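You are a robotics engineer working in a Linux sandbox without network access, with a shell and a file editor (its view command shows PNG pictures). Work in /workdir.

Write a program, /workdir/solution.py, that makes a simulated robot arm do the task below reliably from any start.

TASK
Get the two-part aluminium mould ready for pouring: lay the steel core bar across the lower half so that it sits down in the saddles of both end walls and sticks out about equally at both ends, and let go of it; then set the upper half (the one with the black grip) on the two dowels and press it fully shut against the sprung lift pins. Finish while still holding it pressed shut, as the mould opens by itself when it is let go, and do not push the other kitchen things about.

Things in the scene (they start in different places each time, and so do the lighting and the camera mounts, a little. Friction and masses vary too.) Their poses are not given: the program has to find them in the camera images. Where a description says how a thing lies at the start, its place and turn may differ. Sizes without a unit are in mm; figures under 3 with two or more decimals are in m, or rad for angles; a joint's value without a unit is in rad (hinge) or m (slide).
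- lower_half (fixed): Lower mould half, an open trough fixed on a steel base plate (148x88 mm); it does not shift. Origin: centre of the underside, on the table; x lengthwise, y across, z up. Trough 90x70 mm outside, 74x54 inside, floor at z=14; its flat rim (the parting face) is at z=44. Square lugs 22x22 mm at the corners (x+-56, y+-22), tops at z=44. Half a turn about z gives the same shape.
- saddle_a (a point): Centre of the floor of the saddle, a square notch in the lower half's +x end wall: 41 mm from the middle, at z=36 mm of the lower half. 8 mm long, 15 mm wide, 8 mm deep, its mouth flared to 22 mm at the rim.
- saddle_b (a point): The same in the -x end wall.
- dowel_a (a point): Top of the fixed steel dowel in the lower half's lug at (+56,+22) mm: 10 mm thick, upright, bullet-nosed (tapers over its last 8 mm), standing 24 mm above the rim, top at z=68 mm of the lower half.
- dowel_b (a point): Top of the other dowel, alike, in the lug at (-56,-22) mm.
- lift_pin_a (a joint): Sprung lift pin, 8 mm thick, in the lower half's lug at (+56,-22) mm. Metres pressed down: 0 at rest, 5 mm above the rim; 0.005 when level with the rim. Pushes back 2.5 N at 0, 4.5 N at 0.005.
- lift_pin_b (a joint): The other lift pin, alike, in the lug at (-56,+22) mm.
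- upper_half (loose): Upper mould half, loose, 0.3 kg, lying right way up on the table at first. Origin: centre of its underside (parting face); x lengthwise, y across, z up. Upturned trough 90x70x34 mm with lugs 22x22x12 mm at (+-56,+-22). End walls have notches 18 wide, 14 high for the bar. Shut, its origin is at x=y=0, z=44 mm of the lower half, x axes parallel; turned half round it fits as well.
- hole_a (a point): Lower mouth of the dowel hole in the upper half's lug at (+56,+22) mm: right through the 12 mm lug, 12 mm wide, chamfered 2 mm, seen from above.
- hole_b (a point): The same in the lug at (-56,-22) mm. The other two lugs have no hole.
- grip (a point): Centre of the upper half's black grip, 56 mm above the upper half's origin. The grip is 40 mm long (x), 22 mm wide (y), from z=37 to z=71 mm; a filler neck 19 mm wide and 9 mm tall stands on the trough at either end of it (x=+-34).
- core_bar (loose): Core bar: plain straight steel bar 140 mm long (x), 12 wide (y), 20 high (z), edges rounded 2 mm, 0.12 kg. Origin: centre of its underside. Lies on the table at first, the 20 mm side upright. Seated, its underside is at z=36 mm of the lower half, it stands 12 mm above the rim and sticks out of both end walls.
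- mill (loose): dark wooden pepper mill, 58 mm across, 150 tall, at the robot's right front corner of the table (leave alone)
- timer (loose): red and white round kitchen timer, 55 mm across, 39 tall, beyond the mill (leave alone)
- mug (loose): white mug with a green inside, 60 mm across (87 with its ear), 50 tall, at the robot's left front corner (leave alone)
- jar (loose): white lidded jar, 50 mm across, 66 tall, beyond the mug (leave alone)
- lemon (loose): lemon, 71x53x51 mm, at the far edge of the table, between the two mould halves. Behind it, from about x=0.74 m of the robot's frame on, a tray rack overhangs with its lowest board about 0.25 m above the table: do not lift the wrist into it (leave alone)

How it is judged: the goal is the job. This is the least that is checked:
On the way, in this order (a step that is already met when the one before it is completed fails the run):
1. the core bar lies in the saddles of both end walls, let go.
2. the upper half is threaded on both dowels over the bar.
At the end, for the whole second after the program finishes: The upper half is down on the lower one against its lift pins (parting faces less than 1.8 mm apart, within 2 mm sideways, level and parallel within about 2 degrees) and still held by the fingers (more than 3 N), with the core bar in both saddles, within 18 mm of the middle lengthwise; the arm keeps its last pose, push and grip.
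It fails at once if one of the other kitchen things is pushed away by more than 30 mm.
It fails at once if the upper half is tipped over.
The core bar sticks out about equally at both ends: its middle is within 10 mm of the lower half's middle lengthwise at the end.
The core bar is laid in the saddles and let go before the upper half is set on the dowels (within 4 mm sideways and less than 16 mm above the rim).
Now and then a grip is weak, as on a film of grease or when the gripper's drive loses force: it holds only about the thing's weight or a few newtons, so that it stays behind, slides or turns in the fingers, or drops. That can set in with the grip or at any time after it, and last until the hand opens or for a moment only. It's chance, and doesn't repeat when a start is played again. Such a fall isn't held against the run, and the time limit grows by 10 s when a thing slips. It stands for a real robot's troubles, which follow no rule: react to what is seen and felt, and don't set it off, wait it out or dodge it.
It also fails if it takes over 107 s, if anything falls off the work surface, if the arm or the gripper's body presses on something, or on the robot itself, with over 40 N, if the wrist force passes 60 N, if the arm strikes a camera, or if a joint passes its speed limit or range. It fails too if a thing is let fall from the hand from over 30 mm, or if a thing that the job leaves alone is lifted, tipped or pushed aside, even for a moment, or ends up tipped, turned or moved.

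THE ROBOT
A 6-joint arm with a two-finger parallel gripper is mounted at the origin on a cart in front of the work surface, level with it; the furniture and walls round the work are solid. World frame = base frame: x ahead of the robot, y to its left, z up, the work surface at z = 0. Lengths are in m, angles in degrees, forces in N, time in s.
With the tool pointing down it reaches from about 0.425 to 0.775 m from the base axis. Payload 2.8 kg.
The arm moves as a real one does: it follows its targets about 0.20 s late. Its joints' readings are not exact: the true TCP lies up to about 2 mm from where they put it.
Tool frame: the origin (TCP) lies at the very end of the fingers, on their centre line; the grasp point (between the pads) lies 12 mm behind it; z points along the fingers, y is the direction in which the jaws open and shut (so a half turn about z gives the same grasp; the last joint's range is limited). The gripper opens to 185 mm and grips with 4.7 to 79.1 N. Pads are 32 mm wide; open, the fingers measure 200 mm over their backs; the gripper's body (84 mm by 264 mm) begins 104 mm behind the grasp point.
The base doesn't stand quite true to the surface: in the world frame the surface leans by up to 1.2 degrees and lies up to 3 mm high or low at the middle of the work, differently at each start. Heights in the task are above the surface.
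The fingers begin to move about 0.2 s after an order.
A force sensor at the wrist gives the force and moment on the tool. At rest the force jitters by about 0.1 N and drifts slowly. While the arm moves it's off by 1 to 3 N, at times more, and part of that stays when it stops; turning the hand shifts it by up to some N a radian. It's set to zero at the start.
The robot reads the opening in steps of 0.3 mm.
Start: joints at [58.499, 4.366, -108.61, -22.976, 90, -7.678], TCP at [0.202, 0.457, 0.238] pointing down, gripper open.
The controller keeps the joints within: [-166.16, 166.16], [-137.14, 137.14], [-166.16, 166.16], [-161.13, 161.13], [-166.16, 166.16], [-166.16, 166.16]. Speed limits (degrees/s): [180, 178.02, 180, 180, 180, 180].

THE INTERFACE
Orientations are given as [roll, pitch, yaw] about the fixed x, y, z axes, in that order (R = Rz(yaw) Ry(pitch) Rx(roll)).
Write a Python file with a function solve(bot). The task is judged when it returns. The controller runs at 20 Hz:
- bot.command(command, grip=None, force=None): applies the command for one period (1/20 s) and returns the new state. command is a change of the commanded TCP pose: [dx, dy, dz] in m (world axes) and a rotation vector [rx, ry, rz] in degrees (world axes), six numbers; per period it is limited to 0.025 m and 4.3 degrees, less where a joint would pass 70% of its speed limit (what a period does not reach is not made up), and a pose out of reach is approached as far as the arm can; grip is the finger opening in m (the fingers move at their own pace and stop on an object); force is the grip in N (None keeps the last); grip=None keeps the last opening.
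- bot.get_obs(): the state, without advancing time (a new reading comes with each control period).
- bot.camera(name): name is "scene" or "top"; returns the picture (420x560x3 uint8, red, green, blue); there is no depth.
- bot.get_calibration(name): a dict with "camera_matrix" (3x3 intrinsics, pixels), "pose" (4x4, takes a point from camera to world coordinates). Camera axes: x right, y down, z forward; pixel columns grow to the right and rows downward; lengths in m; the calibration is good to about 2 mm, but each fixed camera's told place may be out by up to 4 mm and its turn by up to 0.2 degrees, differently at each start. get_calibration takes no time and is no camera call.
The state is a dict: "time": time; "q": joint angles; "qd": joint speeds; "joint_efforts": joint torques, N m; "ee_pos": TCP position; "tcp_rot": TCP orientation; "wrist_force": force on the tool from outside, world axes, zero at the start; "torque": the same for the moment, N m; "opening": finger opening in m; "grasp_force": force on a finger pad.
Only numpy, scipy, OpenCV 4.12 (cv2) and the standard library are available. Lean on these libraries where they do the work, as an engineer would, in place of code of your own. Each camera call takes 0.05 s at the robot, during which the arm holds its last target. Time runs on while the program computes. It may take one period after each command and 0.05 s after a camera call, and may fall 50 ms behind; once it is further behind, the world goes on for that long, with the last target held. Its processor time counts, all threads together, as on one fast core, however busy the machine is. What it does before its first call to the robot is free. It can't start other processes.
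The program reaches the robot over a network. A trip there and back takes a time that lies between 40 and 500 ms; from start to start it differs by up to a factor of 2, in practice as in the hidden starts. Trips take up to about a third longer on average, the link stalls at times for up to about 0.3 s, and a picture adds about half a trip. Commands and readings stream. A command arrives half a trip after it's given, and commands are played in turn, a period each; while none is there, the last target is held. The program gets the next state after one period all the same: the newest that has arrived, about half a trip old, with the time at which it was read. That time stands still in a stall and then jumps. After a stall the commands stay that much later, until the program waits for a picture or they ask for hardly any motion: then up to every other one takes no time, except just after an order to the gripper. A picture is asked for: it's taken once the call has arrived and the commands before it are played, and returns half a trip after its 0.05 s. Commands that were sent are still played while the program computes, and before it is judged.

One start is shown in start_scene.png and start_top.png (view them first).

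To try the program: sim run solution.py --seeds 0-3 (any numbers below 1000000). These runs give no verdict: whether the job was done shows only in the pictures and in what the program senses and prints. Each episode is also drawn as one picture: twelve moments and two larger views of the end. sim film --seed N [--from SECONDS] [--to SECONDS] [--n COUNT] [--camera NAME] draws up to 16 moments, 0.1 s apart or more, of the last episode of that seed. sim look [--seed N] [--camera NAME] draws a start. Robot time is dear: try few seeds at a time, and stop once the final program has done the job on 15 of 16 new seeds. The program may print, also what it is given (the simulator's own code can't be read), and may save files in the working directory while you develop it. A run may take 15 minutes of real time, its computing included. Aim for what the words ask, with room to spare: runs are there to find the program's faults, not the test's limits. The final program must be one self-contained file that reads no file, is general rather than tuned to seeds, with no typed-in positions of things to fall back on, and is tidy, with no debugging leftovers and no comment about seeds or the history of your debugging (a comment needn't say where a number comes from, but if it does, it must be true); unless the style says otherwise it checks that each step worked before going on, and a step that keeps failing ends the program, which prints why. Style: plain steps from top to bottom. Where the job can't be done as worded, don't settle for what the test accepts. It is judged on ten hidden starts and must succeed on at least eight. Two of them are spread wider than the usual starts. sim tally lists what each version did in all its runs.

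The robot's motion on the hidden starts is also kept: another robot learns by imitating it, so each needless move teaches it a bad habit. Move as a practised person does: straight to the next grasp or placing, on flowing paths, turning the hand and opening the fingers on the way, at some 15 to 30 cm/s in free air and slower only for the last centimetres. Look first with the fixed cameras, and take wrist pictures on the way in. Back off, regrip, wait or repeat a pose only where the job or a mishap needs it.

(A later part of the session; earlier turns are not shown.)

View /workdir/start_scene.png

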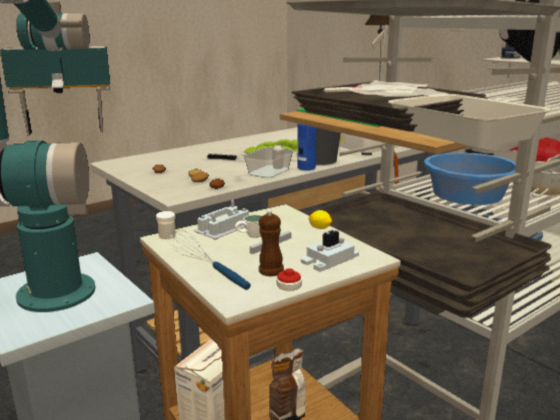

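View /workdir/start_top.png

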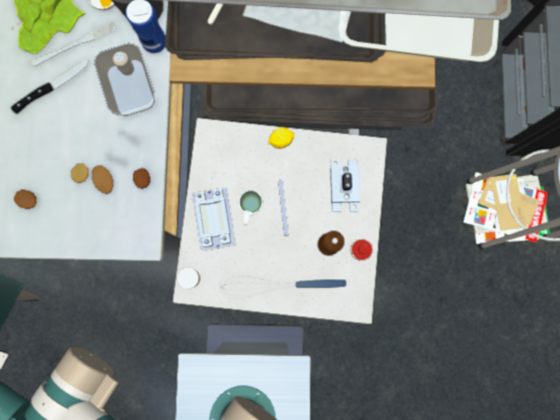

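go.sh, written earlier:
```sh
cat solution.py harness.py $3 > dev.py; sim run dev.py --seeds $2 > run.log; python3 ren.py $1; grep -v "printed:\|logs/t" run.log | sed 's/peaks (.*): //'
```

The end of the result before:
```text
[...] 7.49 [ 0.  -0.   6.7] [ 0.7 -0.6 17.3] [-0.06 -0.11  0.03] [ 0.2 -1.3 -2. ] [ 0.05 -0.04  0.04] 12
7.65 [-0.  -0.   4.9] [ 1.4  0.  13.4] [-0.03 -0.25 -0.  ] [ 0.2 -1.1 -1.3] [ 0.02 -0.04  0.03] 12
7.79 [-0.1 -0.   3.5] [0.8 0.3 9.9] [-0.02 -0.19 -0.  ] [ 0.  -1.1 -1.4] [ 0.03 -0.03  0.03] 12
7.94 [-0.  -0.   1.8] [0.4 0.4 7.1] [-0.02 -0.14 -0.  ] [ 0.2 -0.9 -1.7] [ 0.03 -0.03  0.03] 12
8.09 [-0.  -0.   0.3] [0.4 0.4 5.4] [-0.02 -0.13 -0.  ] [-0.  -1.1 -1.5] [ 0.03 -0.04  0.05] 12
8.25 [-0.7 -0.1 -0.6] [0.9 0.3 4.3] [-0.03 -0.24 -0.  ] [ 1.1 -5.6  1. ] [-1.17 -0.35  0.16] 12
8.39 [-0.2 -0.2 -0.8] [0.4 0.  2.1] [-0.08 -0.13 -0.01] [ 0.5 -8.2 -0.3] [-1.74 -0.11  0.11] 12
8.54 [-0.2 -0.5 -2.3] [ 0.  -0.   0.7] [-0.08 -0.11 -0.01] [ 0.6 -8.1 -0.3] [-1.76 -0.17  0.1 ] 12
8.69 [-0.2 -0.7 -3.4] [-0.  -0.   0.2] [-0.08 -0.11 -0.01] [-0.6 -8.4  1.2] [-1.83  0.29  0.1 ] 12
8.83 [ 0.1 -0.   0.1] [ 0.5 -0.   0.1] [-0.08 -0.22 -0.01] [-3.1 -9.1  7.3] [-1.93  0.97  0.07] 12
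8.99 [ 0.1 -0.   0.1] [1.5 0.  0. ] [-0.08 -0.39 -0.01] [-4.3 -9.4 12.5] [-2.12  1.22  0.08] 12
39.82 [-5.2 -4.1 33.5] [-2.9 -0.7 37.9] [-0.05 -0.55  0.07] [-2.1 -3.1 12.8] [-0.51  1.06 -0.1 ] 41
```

```bash
cd /workdir && cat -n solution.py
```

```bash
cd /workdir && cat harness.py go.sh i4.py inj.py ed.py pl.py pf.py; sim tally | tail -30
```

```text
     1	"""Lay the core bar in the lower mould half, then press the upper half shut over it.
     2	
     3	The parts are located by fitting drawings of them to the top picture; the side picture
     4	gives the lean of the table. Whenever the fingers close or open, the hand is located in a
     5	top picture too, which cancels the errors of the camera mount and the joint readings.
     6	The last millimetres are done by feel.
     7	
     8	Poses are 4x4 matrices in metres. The hand's frame is the tool's, turned so that z is up.
     9	"""
    10	import cv2
    11	import numpy as np
    12	from scipy.optimize import least_squares
    13	from scipy.spatial.transform import Rotation
    14	
    15	cv2.setNumThreads(1)
    16	
    17	MM = 0.001
    18	PERIOD = 0.05
    19	ATTEMPTS = 6
    20	
    21	# The workplace
    22	REACH = (0.425, 0.775)
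    23	MAX_LEAN = 1.2              # degrees, of the table
    24	RACK_X = 0.74
    25	MILL_RADIUS, MILL_TOP = 29 * MM, 150 * MM
    26	CLUTTER_TOP = 71 * MM       # of everything but the mill
    27	SADDLE, RIM, PIN_TOP, DOWEL_TOP = 36 * MM, 44 * MM, 49 * MM, 68 * MM
    28	BAR_LENGTH, BAR_WIDTH, BAR_HEIGHT = 140 * MM, 12 * MM, 20 * MM
    29	GRIP_WIDTH = 22 * MM
    30	
    31	# Handling
    32	SPEED, ACCELERATION = 0.28, 0.6
    33	TURN_RADIUS = 0.25          # on a path, a turn of one radian counts as this many metres
    34	CARRY_HEIGHT = 88 * MM      # of a load's underside, or of the empty fingertips
    35	BAR_HOLD, UPPER_HOLD = 8 * MM, 37 * MM      # fingertips above the part's underside
    36	MAX_TILT = 20               # degrees, of the hand about the jaws' axis, to get round the mill
    37	UPPER_OPENING = 42 * MM
    38	BAR_FORCE, UPPER_FORCE = 12.0, 26.0
    39	TOUCH_FORCE = 3.5
    40	PIN_FORCE, SHUT_FORCE = 9.0, 15.0            # both lift pins when fully down; with a reserve
    41	STROKE_LEFT = 3 * MM        # of the lift pins, once the fingertips are felt to touch
    42	HEIGHT_TOLERANCE = 3.5 * MM
    43	LANDING_SHOVE = 2 * MM      # how far the wrist's give pushes the bar outwards as it lands
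    44	GENTLE_LEAD = 2.5 * MM      # for stiff contacts, such as the fingertips on the table
    45	
    46	
    47	class Mishap(Exception):
    48	    """Something went wrong that a fresh look and another try may put right."""
    49	
    50	
    51	class Failure(Exception):
    52	    """The job cannot be finished."""
    53	
    54	
    55	# ---------------------------------------------------------------- geometry
    56	
    57	def pose(x=0.0, y=0.0, z=0.0, roll=0.0, pitch=0.0, yaw=0.0):
    58	    """Pose from metres and degrees."""
    59	    frame = np.eye(4)
    60	    frame[:3, :3] = Rotation.from_euler("xyz", [roll, pitch, yaw], degrees=True).as_matrix()
    61	    frame[:3, 3] = x, y, z
    62	    return frame
    63	
    64	
    65	def apply(frame, points):
    66	    return np.asarray(points) @ frame[:3, :3].T + frame[:3, 3]
    67	
    68	
    69	def relative(base, frame):
    70	    return np.linalg.inv(base) @ frame
    71	
    72	
    73	def heading(frame):
    74	    """Turn of a frame's x axis in degrees, within +-90, as every part fits either way round."""
    75	    return (np.degrees(np.arctan2(frame[1, 0], frame[0, 0])) + 90) % 180 - 90
    76	
    77	
    78	def lined_up(base, frame, lengthwise, sideways, degrees):
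    79	    offset = relative(base, frame)
    80	    return np.all(np.abs([*offset[:2, 3], heading(offset)]) < [lengthwise, sideways, degrees])
    81	
    82	
    83	def to_vector(frame, origin):
    84	    """A pose as six lengths that can be interpolated: its place and its turn from origin."""
    85	    turn = Rotation.from_matrix(frame[:3, :3] @ origin[:3, :3].T)
    86	    return np.r_[frame[:3, 3], turn.as_rotvec() * TURN_RADIUS]
    87	
    88	
    89	def from_vector(vector, origin):
    90	    frame = pose(*vector[:3])
    91	    frame[:3, :3] = Rotation.from_rotvec(vector[3:] / TURN_RADIUS).as_matrix() @ origin[:3, :3]
    92	    return frame
    93	
    94	
    95	def lattice(xs, ys, zs):
    96	    """All points with these coordinates, given in mm."""
    97	    return np.stack(np.meshgrid(xs, ys, zs), axis=-1).reshape(-1, 3) * MM
    98	
    99	
   100	def block(paint, x, y, length, width, z0, z1, bevel=0):
   101	    """Upright prism (paint, outline, bottom, top) from sizes in mm."""
   102	    a, b = length / 2, width / 2
   103	    half = [(a, b), (-a, b)]
   104	    if bevel:
   105	        half = [(a, b - bevel), (a - bevel, b), (bevel - a, b), (-a, b - bevel)]
   106	    return paint, (np.vstack([half, np.negative(half)]) + [x, y]) * MM, z0 * MM, z1 * MM
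   107	
   108	
   109	def peg(paint, x, y, diameter, z0, z1):
   110	    """The same with a round outline."""
   111	    angles = np.radians(np.arange(0, 360, 30))
   112	    outline = np.c_[np.cos(angles), np.sin(angles)] * diameter / 2 + [x, y]
   113	    return paint, outline * MM, z0 * MM, z1 * MM
   114	
   115	
   116	def vertices(shape):
   117	    return np.vstack([np.c_[outline, np.full(len(outline), z)]
   118	                      for _, outline, z0, z1 in shape for z in (z0, z1)])
   119	
   120	
   121	# Shapes as they look from above. Faces of one paint that face the same way share a
   122	# colour, which is estimated from the picture.
   123	ENDS = (1, -1)
   124	LOWER = ([block("plate", 0, 0, 148, 88, 0, 8), block("floor", 0, 0, 74, 54, 14, 14)]
   125	         + [peg("screw", 69 * s, 0, 6, 9, 9) for s in ENDS]
   126	         + [block(f"slope{s}", 0, 20 * s, 74, 14, 20, 20) for s in ENDS]
   127	         + [block("body", 41 * s, 0, 8, 22, 8, 36) for s in ENDS]
   128	         + [block("body", 0, 31 * s, 90, 8, 8, 44) for s in ENDS]
   129	         + [block("body", 41 * s, 19 * t, 8, 18, 8, 44) for s in ENDS for t in ENDS]
   130	         + [block("body", 56 * s, 22 * t, 22, 22, 8, 44) for s in ENDS for t in ENDS]
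   131	         + [peg("bore", 56 * s, -22 * s, 12, 44.1, 44.1) for s in ENDS]
   132	         + [peg("pin", 56 * s, -22 * s, 8, 44, 49) for s in ENDS]
   133	         + [peg("dowel", 56 * s, 22 * s, 10, 44, 61) for s in ENDS]
   134	         + [peg("nose", 56 * s, 22 * s, 4, 67, 67) for s in ENDS])
   135	UPPER = ([block("body", 56 * s, 22 * t, 22, 22, 0, 12) for s in ENDS for t in ENDS]
   136	         + [peg("hole", 56 * s, 22 * s, 13, 12.1, 12.1) for s in ENDS]
   137	         + [block("body", 0, 0, 90, 70, 0, 34), block("foot", 0, 0, 45, 29, 34, 37)]
   138	         + [peg("neck", 34 * s, 0, 19, 34, 43) for s in ENDS]
   139	         + [peg("funnel", 34 * s, 0, 14, 43.1, 43.1) for s in ENDS]
   140	         + [peg(f"sprue{s}", 34 * s, 0, 8, 43.2, 43.2) for s in ENDS]
   141	         + [block("grip", 0, 0, 37, 19, 37, 68, bevel=3)]
   142	         + [peg("screw", 11 * s, 0, 8, 71, 71) for s in ENDS])
   143	BAR = [block("bar", 0, 0, 139, 10.5, 1, 19)]
   144	FALLEN_BAR = [block("bar", 0, 0, 139, 18.5, 1, 11)]
   145	HAND = [block("case", 0, 0, 50, 262, 140, 229), block("lid", 0, 0, 48, 254, 229.1, 229.1)]
   146	WRIST_LINK = [block("arm", -90, 0, 270, 90, 230, 360)]
   147	WRIST_JOINT = [block("arm", -330, -45, 360, 190, 220, 345)]
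   148	
   149	# Points on the outside of things, for keeping clear of the surroundings.
   150	BAR_POINTS = lattice(np.linspace(-70, 70, 8), [-10, 10], [0])
   151	UPPER_POINTS = lattice(np.linspace(-67, 67, 7), [-35, 35], [0])
   152	HAND_POINTS = np.vstack([lattice([-26, 26], np.linspace(-132, 132, 12), [116, 228]),
   153	                         lattice([-58], [-15, 15], [112]),
   154	                         lattice([-40, 40], [0], [250, 360])])
   155	WRIST_JOINT_POINTS = lattice([-250, -212, -175], np.linspace(-130, 40, 5), [-55])
   156	
   157	
   158	def arm_points(hand, opening):
   159	    """Points on the fingers as they close, on the hand and on the wrist joint behind it."""
   160	    sweep = opening / MM / 2 + np.array([7.5, -2, -11])
   161	    fingers = lattice([-16, 0, 16], np.r_[sweep, -sweep], np.linspace(0, 100, 6))
   162	    wrist = apply(hand, [0, 0, 0.28])
   163	    bearing = np.arctan2(wrist[1], wrist[0]) - np.arcsin(0.067 / np.hypot(*wrist[:2]))
   164	    across = np.array([-np.sin(bearing), np.cos(bearing), 0])
   165	    along = np.cross(across, hand[:3, 2])
   166	    joint = wrist + WRIST_JOINT_POINTS @ [along / np.linalg.norm(along), across, [0, 0, 1]]
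   167	    return np.vstack([apply(hand, np.vstack([fingers, HAND_POINTS])), joint])
   168	
   169	
   170	# ---------------------------------------------------------------- pictures
   171	
   172	CELL, CELLS = 3 * MM, 180   # the plan view of the table
   173	
   174	
   175	class Picture:
   176	    """One camera picture with its calibration."""
   177	
   178	    def __init__(self, bot, name):
   179	        self.rgb = bot.camera(name).astype(np.float32)
   180	        calibration = bot.get_calibration(name)
   181	        self.eye = calibration["pose"][:3, 3]
   182	        self.matrix = calibration["camera_matrix"] @ np.linalg.inv(calibration["pose"])[:3]
   183	
   184	    def project(self, points):
   185	        pixels = np.asarray(points) @ self.matrix[:, :3].T + self.matrix[:, 3]
   186	        return pixels[..., :2] / pixels[..., 2:]
   187	
   188	    def homography(self, frame):
   189	        """Takes (x, y) on a frame's z = 0 plane to pixels."""
   190	        return (self.matrix @ frame)[:, [0, 1, 3]]
   191	
   192	    def on_plane(self, frame, pixels):
   193	        """The points of a frame's z = 0 plane that these pixels see, in that frame."""
   194	        flat = cv2.perspectiveTransform(np.array([pixels], float),
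   195	                                        np.linalg.inv(self.homography(frame)))[0]
   196	        return np.c_[flat, np.zeros(len(flat))]
   197	
   198	    def plan_view(self, image, frame):
   199	        """An image resampled on a grid that is centred on a frame's z = 0 plane."""
   200	        cells = np.array([[CELL, 0, -CELL * CELLS / 2], [0, CELL, -CELL * CELLS / 2], [0, 0, 1]])
   201	        return cv2.warpPerspective(image.astype(np.float32), self.homography(frame) @ cells,
   202	                                   (CELLS, CELLS), flags=cv2.WARP_INVERSE_MAP | cv2.INTER_LINEAR)
   203	
   204	    def mask(self, pixels, margin=0):
   205	        """The convex hull of some pixels, grown by a margin (shrunk if negative)."""
   206	        hull = cv2.convexHull(np.int32(pixels.round()))
   207	        mask = cv2.fillConvexPoly(np.zeros(self.rgb.shape[:2], np.uint8), hull, 1)
   208	        grow = cv2.dilate if margin >= 0 else cv2.erode
   209	        return grow(mask, np.ones((2 * abs(margin) + 1,) * 2, np.uint8)) > 0
   210	
   211	    def silhouette(self, shape, frame, margin=1):
   212	        return self.mask(self.project(apply(frame, vertices(shape))), margin)
   213	
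   214	
   215	def edge_points(image, start, end, inside):
   216	    """Sub-pixel points where an image falls most steeply, going out across a line."""
   217	    normal = np.array([end[1] - start[1], start[0] - end[0]]) / np.linalg.norm(end - start)
   218	    normal *= np.sign(normal @ (start - inside))
   219	    steps = np.arange(-10, 10.1, 0.5)
   220	    bases = start + np.linspace(0.04, 0.96, 60)[:, None] * (end - start)
   221	    grid = (bases[:, None] + steps[:, None] * normal).astype(np.float32)
   222	    drops = np.clip(-np.gradient(cv2.remap(image, grid, None, cv2.INTER_LINEAR), axis=1), 0, None)
   223	    drops *= np.abs(np.arange(len(steps)) - drops.argmax(axis=1)[:, None]) <= 3
   224	    return bases + (drops @ steps / (drops.sum(axis=1) + 1e-6))[:, None] * normal
   225	
   226	
   227	def find_corners(top):
   228	    """Pixels of the table's four corners in the top picture."""
   229	    grey = top.rgb.mean(axis=2)
   230	    _, bright = cv2.threshold(grey.astype(np.uint8), 0, 1, cv2.THRESH_OTSU)
   231	    bright = cv2.morphologyEx(bright, cv2.MORPH_OPEN, np.ones((9, 9), np.uint8))
   232	    outlines, _ = cv2.findContours(bright, cv2.RETR_EXTERNAL, cv2.CHAIN_APPROX_SIMPLE)
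   233	    ahead = tuple(top.project([np.mean(REACH), 0, 0]))
   234	    outline = max(outlines, key=lambda c: cv2.pointPolygonTest(cv2.convexHull(c), ahead, True))
   235	    rough = cv2.boxPoints(cv2.minAreaRect(outline)).astype(float)
   236	    lines = []
   237	    for i in range(4):
   238	        points = edge_points(grey, rough[i - 1], rough[i], rough.mean(axis=0))
   239	        dx, dy, x, y = cv2.fitLine(points, cv2.DIST_WELSCH, 0.5, 0.01, 0.01).ravel()
   240	        lines.append(np.cross([x, y, 1], [x + dx, y + dy, 1]))
   241	    corners = np.cross(lines, np.roll(lines, -1, axis=0))
   242	    return corners[:, :2] / corners[:, 2:]
   243	
   244	
   245	def find_table(top, corners, scene):
   246	    """The table's frame, z square to the surface, from the run of its edges in both views.
   247	
   248	    From the side, the far edges show against the dark room, and the near ones show best
   249	    at the underside of the pale slab, against the wooden frame.
   250	    """
   251	    middle = top.on_plane(pose(), corners).mean(axis=0)
   252	
   253	    def seen_from_side(roll, pitch, depth):
   254	        table = pose(*middle, roll, pitch)
   255	        return scene.project(apply(table, top.on_plane(table, corners) - [0, 0, depth]))
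   256	
   257	    level, below = seen_from_side(0, 0, 0), seen_from_side(0, 0, 12 * MM)
   258	    centre = level.mean(axis=0)
   259	    near = [level[i - 1, 1] + level[i, 1] > 2 * centre[1] for i in range(4)]
   260	    red, green, blue = cv2.split(scene.rgb)
   261	    paleness = blue - red * np.median((blue / (red + 1))[scene.mask(level)])
   262	    edges = [edge_points(paleness, below[i - 1], below[i], centre) if near[i]
   263	             else edge_points(green, level[i - 1], level[i], centre) for i in range(4)]
   264	
   265	    def misfit(unknowns):
   266	        roll, pitch, slab, *slide = unknowns
   267	        outlines = seen_from_side(roll, pitch, 0), seen_from_side(roll, pitch, slab * MM)
   268	        errors = [unknowns / [1.5, 1.5, 100, 4, 4]]
   269	        for i, points in enumerate(edges):
   270	            ends = outlines[int(near[i])] + slide
   271	            dx, dy = ends[i] - ends[i - 1]
   272	            errors.append((points - ends[i]) @ [dy, -dx] / np.hypot(dx, dy))
   273	        return np.concatenate(errors)
   274	
   275	    unknowns = np.zeros(5)
   276	    for loss in "soft_l1", "cauchy":
   277	        unknowns = least_squares(misfit, unknowns, loss=loss, f_scale=0.4, xtol=1e-3).x
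   278	    return pose(*middle, *np.clip(unknowns[:2], -MAX_LEAN, MAX_LEAN))
   279	
   280	
   281	def bare_surface(picture, inside):
   282	    """How the table would look with nothing on it: a smooth fit to its plainest pixels."""
   283	    v, u = np.indices(inside.shape, np.float32) / 100
   284	    terms = np.dstack([u ** i * v ** j for i in range(4) for j in range(4 - i)])
   285	    samples, colours = terms[inside][::7].astype(float), picture.rgb[inside][::7]
< truncated lines 286-685 >
...es the push off."""
   686	        self.step(pose(*(self.hand - self.target)[:3, 3] - [0, 0, keep]) @ self.target)
   687	
   688	
   689	# ---------------------------------------------------------------- handling
   690	
   691	LOOKOUT = pose(0.38, 0.32, 0.2, yaw=30)     # a hand pose that leaves the table in view
   692	
   693	
   694	def look_again(arm, place):
   695	    arm.move(place.route(arm.target, LOOKOUT, 0.12, arm.opening) + [LOOKOUT])
   696	    arm.hold(0.2)
   697	    place.survey(place.match_exposure(arm.look()))
   698	
   699	
   700	def reach(arm, place, hand, opening, above=0.0):
   701	    """Takes the open fingers to a hand pose, or to `above` it and still sinking slowly."""
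   702	    route = place.route(arm.target, hand, max(CARRY_HEIGHT, place.height(hand) + 0.062), opening)
   703	    arm.move(route + [place.raised(hand, above)], end_speed=0.02 if above else 0, on_the_way=opening)
   704	
   705	
   706	def reach_by_feel(arm, place, hand, opening, doubt):
   707	    """Lowers the fingertips on whatever is within `doubt` of a pose, and frees them of it."""
   708	    reach(arm, place, hand, opening, above=doubt)
   709	    arm.feel_down(hand, place.up, depth=6 * MM, lead=GENTLE_LEAD)
   710	    arm.ease_off(keep=-1.2 * MM)
   711	    arm.hold(0.15)
   712	
   713	
   714	def grip(arm, place, widths, force, opening):
   715	    """Closes on a part of one of these widths. Returns a picture and its unhidden pixels."""
   716	    for _ in range(3):
   717	        arm.opening, arm.force = 0.0, force
   718	        arm.hold(0.4)
   719	        picture = place.match_exposure(arm.look())
   720	        visible = place.sight_hand(picture, arm.hand, arm.state["q"][0])
   721	        if arm.state["grasp_force"] < 0.7 * force:
   722	            arm.hold(0.2)
   723	        width = min(widths, key=lambda w: abs(w - arm.state["opening"]))
   724	        if abs(width - arm.state["opening"]) < 2.5 * MM and arm.state["grasp_force"] > 0.7 * force:
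   725	            arm.held_width = width
   726	            return picture, visible
   727	        empty = arm.state["opening"] < min(widths) / 2
   728	        let_go(arm, opening)
   729	        if empty:
   730	            break
   731	    raise Mishap("the fingers got no firm hold")
   732	
   733	
   734	def let_go(arm, opening):
   735	    arm.held_width, arm.opening = None, opening
   736	    arm.ease_off()
   737	    arm.hold(0.3)
   738	
   739	
   740	def carry(arm, place, part_in_hand, load, destination, approach, spare=0.0):
   741	    """Takes the held part to a little above its destination. Returns the hand's goal there."""
   742	    goal = destination @ np.linalg.inv(part_in_hand)
   743	    height = CARRY_HEIGHT + spare + place.height(goal) - place.height(destination)
   744	    route = place.route(arm.target, goal, height, arm.held_width, apply(part_in_hand, load))
   745	    arm.move(route + [place.raised(goal, approach + spare)], end_speed=0.02, rounding=20 * MM)
   746	    return goal
   747	
   748	
   749	def held_pose(hand, part):
   750	    """The part in the hand's frame, once the jaws have centred and squared it."""
   751	    seen = relative(hand, part)
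   752	    lean = np.degrees(np.arctan2(seen[0, 2], seen[2, 2]))
   753	    return pose(seen[0, 3], 0, seen[2, 3], pitch=lean)
   754	
   755	
   756	def set_down(arm, place, part_in_hand, load, spot, opening, spare):
   757	    """Puts the held part on the table by feel; it may hang `spare` off where it is thought."""
   758	    goal = carry(arm, place, part_in_hand, load, spot, 8 * MM, spare)
   759	    arm.feel_down(goal, place.up, landing=HEIGHT_TOLERANCE, press=6, depth=spare + 8 * MM, lead=5 * MM)
   760	    let_go(arm, opening)
   761	
   762	
   763	# ---------------------------------------------------------------- after a fall
   764	
   765	END_OPENING = BAR_LENGTH + 16 * MM
   766	
   767	
   768	def end_grasp(spot, side, tipped):
   769	    """Hand pose that holds a bar by its ends: lying on its side, or tipped up by 75 degrees.
   770	
   771	    That carries the bar well past the point from which it drops upright.
   772	    """
   773	    tipping = pose(z=15 * MM, pitch=75) @ pose(z=-BAR_WIDTH / 2) if tipped else pose()
   774	    return spot @ pose(yaw=90 * side) @ tipping @ pose(MM, 0, 9 * MM, pitch=-30)
   775	
   776	
   777	def free_spots(place):
   778	    """Poses on the table with room for the bar and for a plain grasp of it, nearest first."""
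   779	    bar = relative(place.table, place.bar)
   780	    steps = np.arange(-0.22, 0.22, 0.012)
   781	    options = sorted((np.hypot(x - bar[0, 3], y - bar[1, 3]) + abs(yaw - heading(bar)) * MM, x, y, yaw)
   782	                     for x in steps for y in steps if place.gap(x, y) > 30 * MM
   783	                     for yaw in range(-40, 41, 10))
   784	    footprint = lattice(np.linspace(-80, 80, 9), [-16, 0, 16], [0])
   785	    for _, x, y, yaw in options:
   786	        spot = place.correction @ place.table @ pose(x, y, yaw=yaw)
   787	        if (np.hypot(*spot[:2, 3]) > REACH[0] + 0.01 and place.room(apply(spot, footprint), True) >= 0
   788	                and place.room(arm_points(spot @ pose(z=BAR_HOLD), 36 * MM), True) >= 0):
   789	            yield spot
   790	
   791	
   792	def plan_tipping(place, where_it_lies):
   793	    """Where to take the bar by its ends, where to stand it and from which side; or None."""
   794	    def first_with_room(spots, side, tipped):
   795	        for spot in spots:
   796	            off_radial = heading(spot) - np.degrees(np.arctan2(spot[1, 3], spot[0, 3]))
   797	            points = arm_points(end_grasp(spot, side, tipped), END_OPENING)
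   798	            if abs(off_radial) < 35 and place.room(points, True) >= 3 * MM:
   799	                return spot
   800	        return None
   801	
   802	    for side in ENDS:
   803	        sources = [place.correction @ place.bar] if where_it_lies else free_spots(place)
   804	        source = first_with_room(sources, side, tipped=False)
   805	        spot = None if source is None else first_with_room(free_spots(place), side, tipped=True)
   806	        if spot is not None:
   807	            return source, spot, side
   808	    return None
   809	
   810	
   811	def tip_bar_up(arm, place, source, spot, side):
   812	    """On its side the bar is too wide for the saddles: takes it by the ends and stands it up."""
   813	    take, put = end_grasp(source, side, tipped=False), end_grasp(spot, side, tipped=True)
   814	    reach_by_feel(arm, place, take, END_OPENING, doubt=7 * MM)
   815	    grip(arm, place, [BAR_LENGTH], UPPER_FORCE, END_OPENING)
   816	    put = place.raised(put, place.height(arm.hand) - place.height(take))
   817	    route = place.route(arm.target, put, CARRY_HEIGHT + 10 * MM, END_OPENING)
   818	    arm.move(route + [place.raised(put, 2 * MM)], end_speed=0.01)
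   819	    arm.feel_down(place.raised(put, -4 * MM), place.up, lead=GENTLE_LEAD)
   820	    spot = np.linalg.inv(place.correction) @ spot @ pose(x=relative(spot, arm.hand)[0, 3])
   821	    let_go(arm, END_OPENING)
   822	    picture = place.match_exposure(arm.look())
   823	    between_fingers = picture.silhouette([block("", 0, 0, 130, 60, 0, 0)], spot)
   824	    place.fit_bar(picture, spot, between_fingers)
   825	    if place.bar_lies != "upright":
   826	        raise Mishap("the bar did not stay upright")
   827	    offset = relative(spot, place.bar)
   828	    place.bar = spot @ pose(y=offset[1, 3], yaw=heading(offset))
   829	
   830	
   831	def set_upper_aside(arm, place):
   832	    """Takes the upper half from where it fell askew back to its place on the table."""
   833	    opening = 56 * MM
   834	    hold = pose(z=UPPER_HOLD + 5 * MM)
   835	    reach_by_feel(arm, place, place.correction @ place.upper @ hold, opening, doubt=28 * MM)
   836	    grip(arm, place, [GRIP_WIDTH], UPPER_FORCE, opening)
   837	    home = place.correction @ place.upper_home
   838	    set_down(arm, place, np.linalg.inv(hold), UPPER_POINTS, home, opening, spare=25 * MM)
   839	
   840	
   841	# ---------------------------------------------------------------- the job
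   842	
   843	def pick_bar(arm, place):
   844	    """Grips the bar from its sides. Returns its pose in the hand."""
   845	    upright = place.bar_lies == "upright"
   846	    opening = (36 if upright else 44) * MM
   847	    bar, seat = place.correction @ place.bar, place.correction @ place.lower @ pose(z=SADDLE)
   848	    hand = bar @ place.choose_grasp(bar, seat, BAR_HOLD if upright else 0, opening,
   849	                                    range(-15, 16, 5), among_clutter=place.bar_lies != "askew")
   850	    if upright:
   851	        reach(arm, place, hand, opening)
   852	        arm.hold(0.2)
   853	    else:
   854	        doubt = 14 * MM if place.bar_lies == "askew" else 7 * MM
   855	        reach_by_feel(arm, place, hand, opening, doubt)
   856	    grip(arm, place, [BAR_WIDTH, BAR_HEIGHT], BAR_FORCE, opening)
   857	    return held_pose(arm.hand, place.correction @ place.bar)
   858	
   859	
   860	def lay_bar(arm, place):
   861	    """Picks the bar up, lays it in the saddles and lets go."""
   862	    if place.bar_lies == "out of sight":
   863	        raise Failure("the core bar is not to be seen")
   864	    if place.bar_lies == "on its side" and (plan := plan_tipping(place, where_it_lies=True)):
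   865	        tip_bar_up(arm, place, *plan)
   866	    in_hand = pick_bar(arm, place)
   867	    if arm.held_width == BAR_HEIGHT:
   868	        plan = plan_tipping(place, where_it_lies=False)
   869	        if plan is None:
   870	            let_go(arm, 44 * MM)
   871	            raise Failure("the bar lies on its side and there is no room to tip it up")
   872	        spare = 20 * MM if place.bar_lies == "askew" else 0
   873	        set_down(arm, place, in_hand, BAR_POINTS, plan[0], 36 * MM, spare)
   874	        tip_bar_up(arm, place, *plan)
   875	        in_hand = pick_bar(arm, place)
   876	        if arm.held_width == BAR_HEIGHT:
   877	            let_go(arm, 44 * MM)
   878	            raise Mishap("the bar is still on its side")
   879	
   880	    askew = place.bar_lies == "askew"
   881	    seat = place.correction @ place.lower @ pose(x=-LANDING_SHOVE, z=SADDLE)
   882	    goal = carry(arm, place, in_hand, BAR_POINTS, seat, 13 * MM, spare=20 * MM * askew)
   883	    height, _ = arm.feel_down(goal, place.up, landing=-np.inf if askew else HEIGHT_TOLERANCE)
   884	    let_go(arm, 28 * MM)
   885	    place.sight_hand(place.match_exposure(arm.look()), arm.hand, arm.state["q"][0])
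   886	    place.mould_correction = place.correction
   887	    place.bar_lies = "in the saddles" if abs(height) < HEIGHT_TOLERANCE and not askew else "askew"
   888	
   889	
   890	def grip_upper(arm, place, hand):
   891	    """Slides the fingers down the grip until their tips stand on its foot, and closes them.
   892	
   893	    The press then goes through the fingertips and does not rely on friction. Returns the
   894	    hand's pose as it touched, with the picture taken meanwhile and its unhidden pixels.
   895	    """
   896	    arm.opening = GRIP_WIDTH + 2.5 * MM
   897	    arm.feel_down(hand, place.up)
   898	    touching = arm.hand
   899	    arm.ease_off(keep=1.2 * MM)
   900	    return touching, *grip(arm, place, [GRIP_WIDTH], UPPER_FORCE, UPPER_OPENING)
   901	
   902	
   903	def carry_upper(arm, place):
   904	    """Picks the upper half up and brings it over the dowels. Returns the hand's pose when shut."""
   905	    shut = place.mould_correction @ place.lower @ pose(z=RIM)
   906	    upper = place.correction @ place.upper
   907	    hand = upper @ place.choose_grasp(upper, shut, UPPER_HOLD, UPPER_OPENING, slides=[0])
   908	    reach(arm, place, hand, UPPER_OPENING, above=9 * MM)
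   909	    touching, picture, visible = grip_upper(arm, place, hand)
   910	    if place.upper_lies == "on the dowels":
   911	        return place.raised(touching, -STROKE_LEFT)
   912	
   913	    in_view = visible[picture.silhouette(BAR, place.lower @ pose(z=SADDLE))].mean() > 0.5
   914	    if not (place.bar_is_seated(picture, visible) if in_view else place.bar_lies == "in the saddles"):
   915	        let_go(arm, UPPER_OPENING)
   916	        raise Mishap("the bar is not known to lie in the saddles")
   917	    in_hand = held_pose(touching, place.correction @ place.upper)
   918	    return carry(arm, place, in_hand, UPPER_POINTS, shut, DOWEL_TOP - RIM + 9 * MM)
   919	
   920	
   921	def press_shut(arm, place, goal):
   922	    """Threads the held upper half on the dowels and presses until the lift pins are down."""
   923	    for _ in range(3):
   924	        height, stroke = arm.feel_down(goal, place.up, landing=-np.inf, press=SHUT_FORCE)
   925	        if height > DOWEL_TOP - RIM - 6 * MM:
   926	            in_hand = held_pose(goal, place.mould_correction @ place.lower @ pose(z=RIM))
   927	            home = place.correction @ place.upper_home
   928	            set_down(arm, place, in_hand, UPPER_POINTS, home, UPPER_OPENING, spare=15 * MM)
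   929	            raise Mishap("the upper half stopped on top of the dowels")
   930	
   931	        # If the half has slid in the fingers it stops higher, but the pins' stroke is still felt.
   932	        pins_down = abs(height) < HEIGHT_TOLERANCE or (height > 0 and stroke > 0.7 * (PIN_TOP - RIM))
   933	        if pins_down and max(state["grasp_force"] for state in arm.states[-4:]) > 0.7 * UPPER_FORCE:
   934	            return
   935	        let_go(arm, UPPER_OPENING)
   936	        if not pins_down:
   937	            break
   938	        print("Gripping again: the grip has gone weak.")
   939	        arm.move([place.raised(arm.target, 12 * MM)])
   940	        touching, _, _ = grip_upper(arm, place, place.raised(goal, PIN_TOP - RIM))
   941	        goal = place.raised(touching, -STROKE_LEFT)
   942	    raise Mishap("the upper half is not firmly held shut")
   943	
   944	
   945	def solve(bot):
   946	    try:
   947	        place = Workplace(Picture(bot, "top"), Picture(bot, "scene"))
   948	        arm = Arm(bot)
   949	        for _ in range(ATTEMPTS):
   950	            try:
   951	                if place.upper_lies == "askew":
   952	                    set_upper_aside(arm, place)
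   953	                    raise Mishap("the upper half had fallen askew")
   954	                if place.bar_lies != "in the saddles":
   955	                    lay_bar(arm, place)
   956	                press_shut(arm, place, carry_upper(arm, place))
   957	                print("The mould is held shut over the core bar.")
   958	                return
   959	            except Mishap as mishap:
   960	                print(f"Looking again: {mishap}.")
   961	                look_again(arm, place)
   962	        raise Failure(f"still not done after {ATTEMPTS} attempts")
   963	    except Failure as failure:
   964	        print(f"Stopping: {failure}.")
```

```text

import pickle as _pk, time as _tm, os as _os
_solve=solve; _fd=Arm.feel_down; _fit=fit; _sv=Workplace.survey; _gr=grip
_EV=[]
def _feel(s,goal,up,*a,**k):
    i=len(s.states); z=np.median([x['wrist_force'] for x in s.states[-5:]],axis=0); h=_fd(s,goal,up,*a,**k)
    F=np.array([x['wrist_force'] for x in s.states[i:]] or [z])-z
    print('  feel t=%.1f..%.1f h=%.1f stroke=%.1f'%(s.states[i-1]['time'],s.state['time'],h[0]*1000,h[1]*1000),'Fend',F[-1].round(1),'maxlat %.1f'%np.hypot(F[:,0],F[:,1]).max(),'off',(relative(goal,s.hand)[:2,3]*1000).round(1),'grip %.1f'%s.state['grasp_force'])
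    _EV.append(('feel',s.states[i-1]['time'],s.state['time'],goal)); return h
Arm.feel_down=_feel
def fit(p,shape,fr,*a):
    r=_fit(p,shape,fr,*a)
    if shape is HAND: print('  hand',((r[0]-fr)[:2,3]*1000).round(1),'%.2f m%.2f'%(heading(relative(fr,r[0])),r[1]),'at',fr[:2,3].round(2))
    elif _EV and shape is not FALLEN_BAR or (_EV and r[1]>.2): print('  fit',{id(BAR):'bar',id(FALLEN_BAR):'fallen',id(UPPER):'upper'}.get(id(shape)),(relative(fr,r[0])[:2,3]*1000).round(1),'%.1f m%.2f'%(heading(relative(fr,r[0])),r[1]))
    return r
def _survey(s,p):
    _sv(s,p); print('  survey: upper',s.upper_lies,s.upper[:2,3].round(3),round(heading(s.upper)),'bar',s.bar_lies,s.bar[:2,3].round(3),round(heading(s.bar))); _EV.append(('survey',))
Workplace.survey=_survey
class _Bot:
    def __init__(s,b): s.b=b; s.log=[]; s.pics=[]; s.cmd=np.zeros(3); s.p0=None
    def get_obs(s): return s.b.get_obs()
    def get_calibration(s,n): return s.b.get_calibration(n)
    def camera(s,n):
        im=s.b.camera(n); s.pics.append({n:im,n+'_cal':s.b.get_calibration(n),'obs':s.b.get_obs()}); return im
    def command(s,c,grip=None,force=None):
        if s.p0 is None: s.p0=s.b.get_obs()['ee_pos']
        if 'INJECT' in globals(): grip,force=INJECT(s,grip,force)
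        o=s.b.command(c,grip=grip,force=force); s.cmd=s.cmd+np.asarray(c)[:3]
        s.log.append((s.p0+s.cmd,grip,force,o))
        return o
def solve(bot):
    np.set_printoptions(suppress=True,linewidth=200); _EV.clear()
    b=_Bot(bot)
    try:
        _solve(b)
        f=b.log[-1][3]['wrist_force']
        for n in('top','scene'): b.camera(n)
        print('  end force',f.round(1),'->',bot.get_obs()['wrist_force'].round(1),'grip %.1f'%bot.get_obs()['grasp_force'])
    finally:
        _os.makedirs('logs',exist_ok=True); f='logs/t%d.pkl'%_tm.time_ns(); print(f); _pk.dump((b.log,b.pics,_EV),open(f,'wb'))
cat solution.py harness.py $3 > dev.py; sim run dev.py --seeds $2 > run.log; python3 ren.py $1; grep -v "printed:\|logs/t" run.log | sed 's/peaks (.*): //'

_carry=carry; _I={'on':0}
def carry(arm,place,pih,load,*a,**k):
    if load is UPPER_POINTS and _I['on']==0: _I['on']=1
    return _carry(arm,place,pih,load,*a,**k)
def INJECT(s,grip,force):
    if _I['on']==1 and grip>0.03: _I['on']=2
    return grip,(4.7 if _I['on']==1 else force)

_carry=carry; _I={'n':0,'at':None}
def carry(arm,place,pih,load,*a,**k):
    if load is WHAT and _I['n']==0: _I['n']=1; _I['at']=len(arm.bot.log)+WHEN
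    return _carry(arm,place,pih,load,*a,**k)
def INJECT(s,grip,force):
    if _I['at'] is not None and 0<=len(s.log)-_I['at']<8: return (.016 if WHAT is BAR_POINTS else .026),force
    return grip,force
s=open('solution.py').read()
def rep(a,b):
    global s
    assert s.count(a)==1,(s.count(a),a)
    s=s.replace(a,b)
def between(a,b,new):
    global s
    i=s.index(a);j=s.index(b,i) if b else len(s);s=s[:i]+new+s[j:]
def save(): open('solution.py','w').write(s)
import pickle,sys,numpy as np
np.set_printoptions(suppress=True,linewidth=200)
log,pics,*_=pickle.load(open('logs/%s.pkl'%sys.argv[1],'rb'))
for c,g,f,o in log[::int(sys.argv[4]) if len(sys.argv)>4 else 1]:
    if float(sys.argv[2])<=o['time']<=float(sys.argv[3]): print('%.2f'%o['time'],(c*1000).round(1),(o['ee_pos']*1000).round(1),o['tcp_rot'].round(2),o['wrist_force'].round(1),o['torque'].round(2),g,round(o['opening']*1000,1),round(o['grasp_force'],1))
import pickle,sys,numpy as np
from solution import *
np.set_printoptions(suppress=True,linewidth=200)
log,pics,ev=pickle.load(open('logs/%s.pkl'%sys.argv[1],'rb'))
_,t0,t1,goal=[e for e in ev if e[0]=='feel'][int(sys.argv[2]) if len(sys.argv)>2 else -1]
T=np.linalg.inv(goal)
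def show(c,o):
    h=T@pose(*o['ee_pos'],*o['tcp_rot'])@pose(roll=180)
    print('%.2f'%o['time'],(apply(T,c)*1000).round(1),(h[:3,3]*1000).round(1),Rotation.from_matrix(h[:3,:3]).as_rotvec(degrees=True).round(2),(T[:3,:3]@o['wrist_force']).round(1),(T[:3,:3]@o['torque']).round(2),round(o['grasp_force']))
for c,g,f,o in log[::3]:
    if t0+.3<=o['time']<=t1+.3: show(c,o)
for p in pics[-2:]: show(log[-1][0],p['obs'])
versions 1-3: 33 runs
version 4, dev.py: 2 runs, on seeds 0-1; peak wrist force 40 N, highest fall 0 mm, largest shift of a thing to be left alone 0 mm
version 5, dev.py: 6 runs, on seeds 2-7; peak wrist force 51 N, highest fall 0 mm, largest shift of a thing to be left alone 0 mm
version 6, dev.py: 4 runs, on seeds 5-8; peak wrist force 42 N, highest fall 0 mm, largest shift of a thing to be left alone 0 mm
version 7, dev.py: 4 runs, on seeds 0-3; peak wrist force 61 N, highest fall 57 mm, largest shift of a thing to be left alone 0 mm
version 8, dev.py: 3 runs, on seeds 0-1,3; peak wrist force 58 N, highest fall 57 mm, largest shift of a thing to be left alone 0 mm
version 9, dev.py: 3 runs, on seeds 9-11; peak wrist force 23 N, highest fall 69 mm, largest shift of a thing to be left alone 0 mm
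version 10, dev.py: 3 runs, on seeds 12-14; peak wrist force 32 N, highest fall 65 mm, largest shift of a thing to be left alone 40 mm
version 11, dev.py: 3 runs, on seeds 7-8,27; peak wrist force 42 N, highest fall 70 mm, largest shift of a thing to be left alone 0 mm
version 12, dev.py: 3 runs, on seeds 15-17; peak wrist force 60 N, highest fall 69 mm, largest shift of a thing to be left alone 14 mm
version 13, dev.py: 1 runs, on seeds 8; peak wrist force 54 N, highest fall 61 mm, largest shift of a thing to be left alone 0 mm
version 14, dev.py: 2 runs, on seeds 18-19; peak wrist force 60 N, highest fall 0 mm, largest shift of a thing to be left alone 0 mm
version 15, dev.py: 3 runs, on seeds 20-22; peak wrist force 24 N, highest fall 16 mm, largest shift of a thing to be left alone 0 mm
The program as it stands hasn't run.
```

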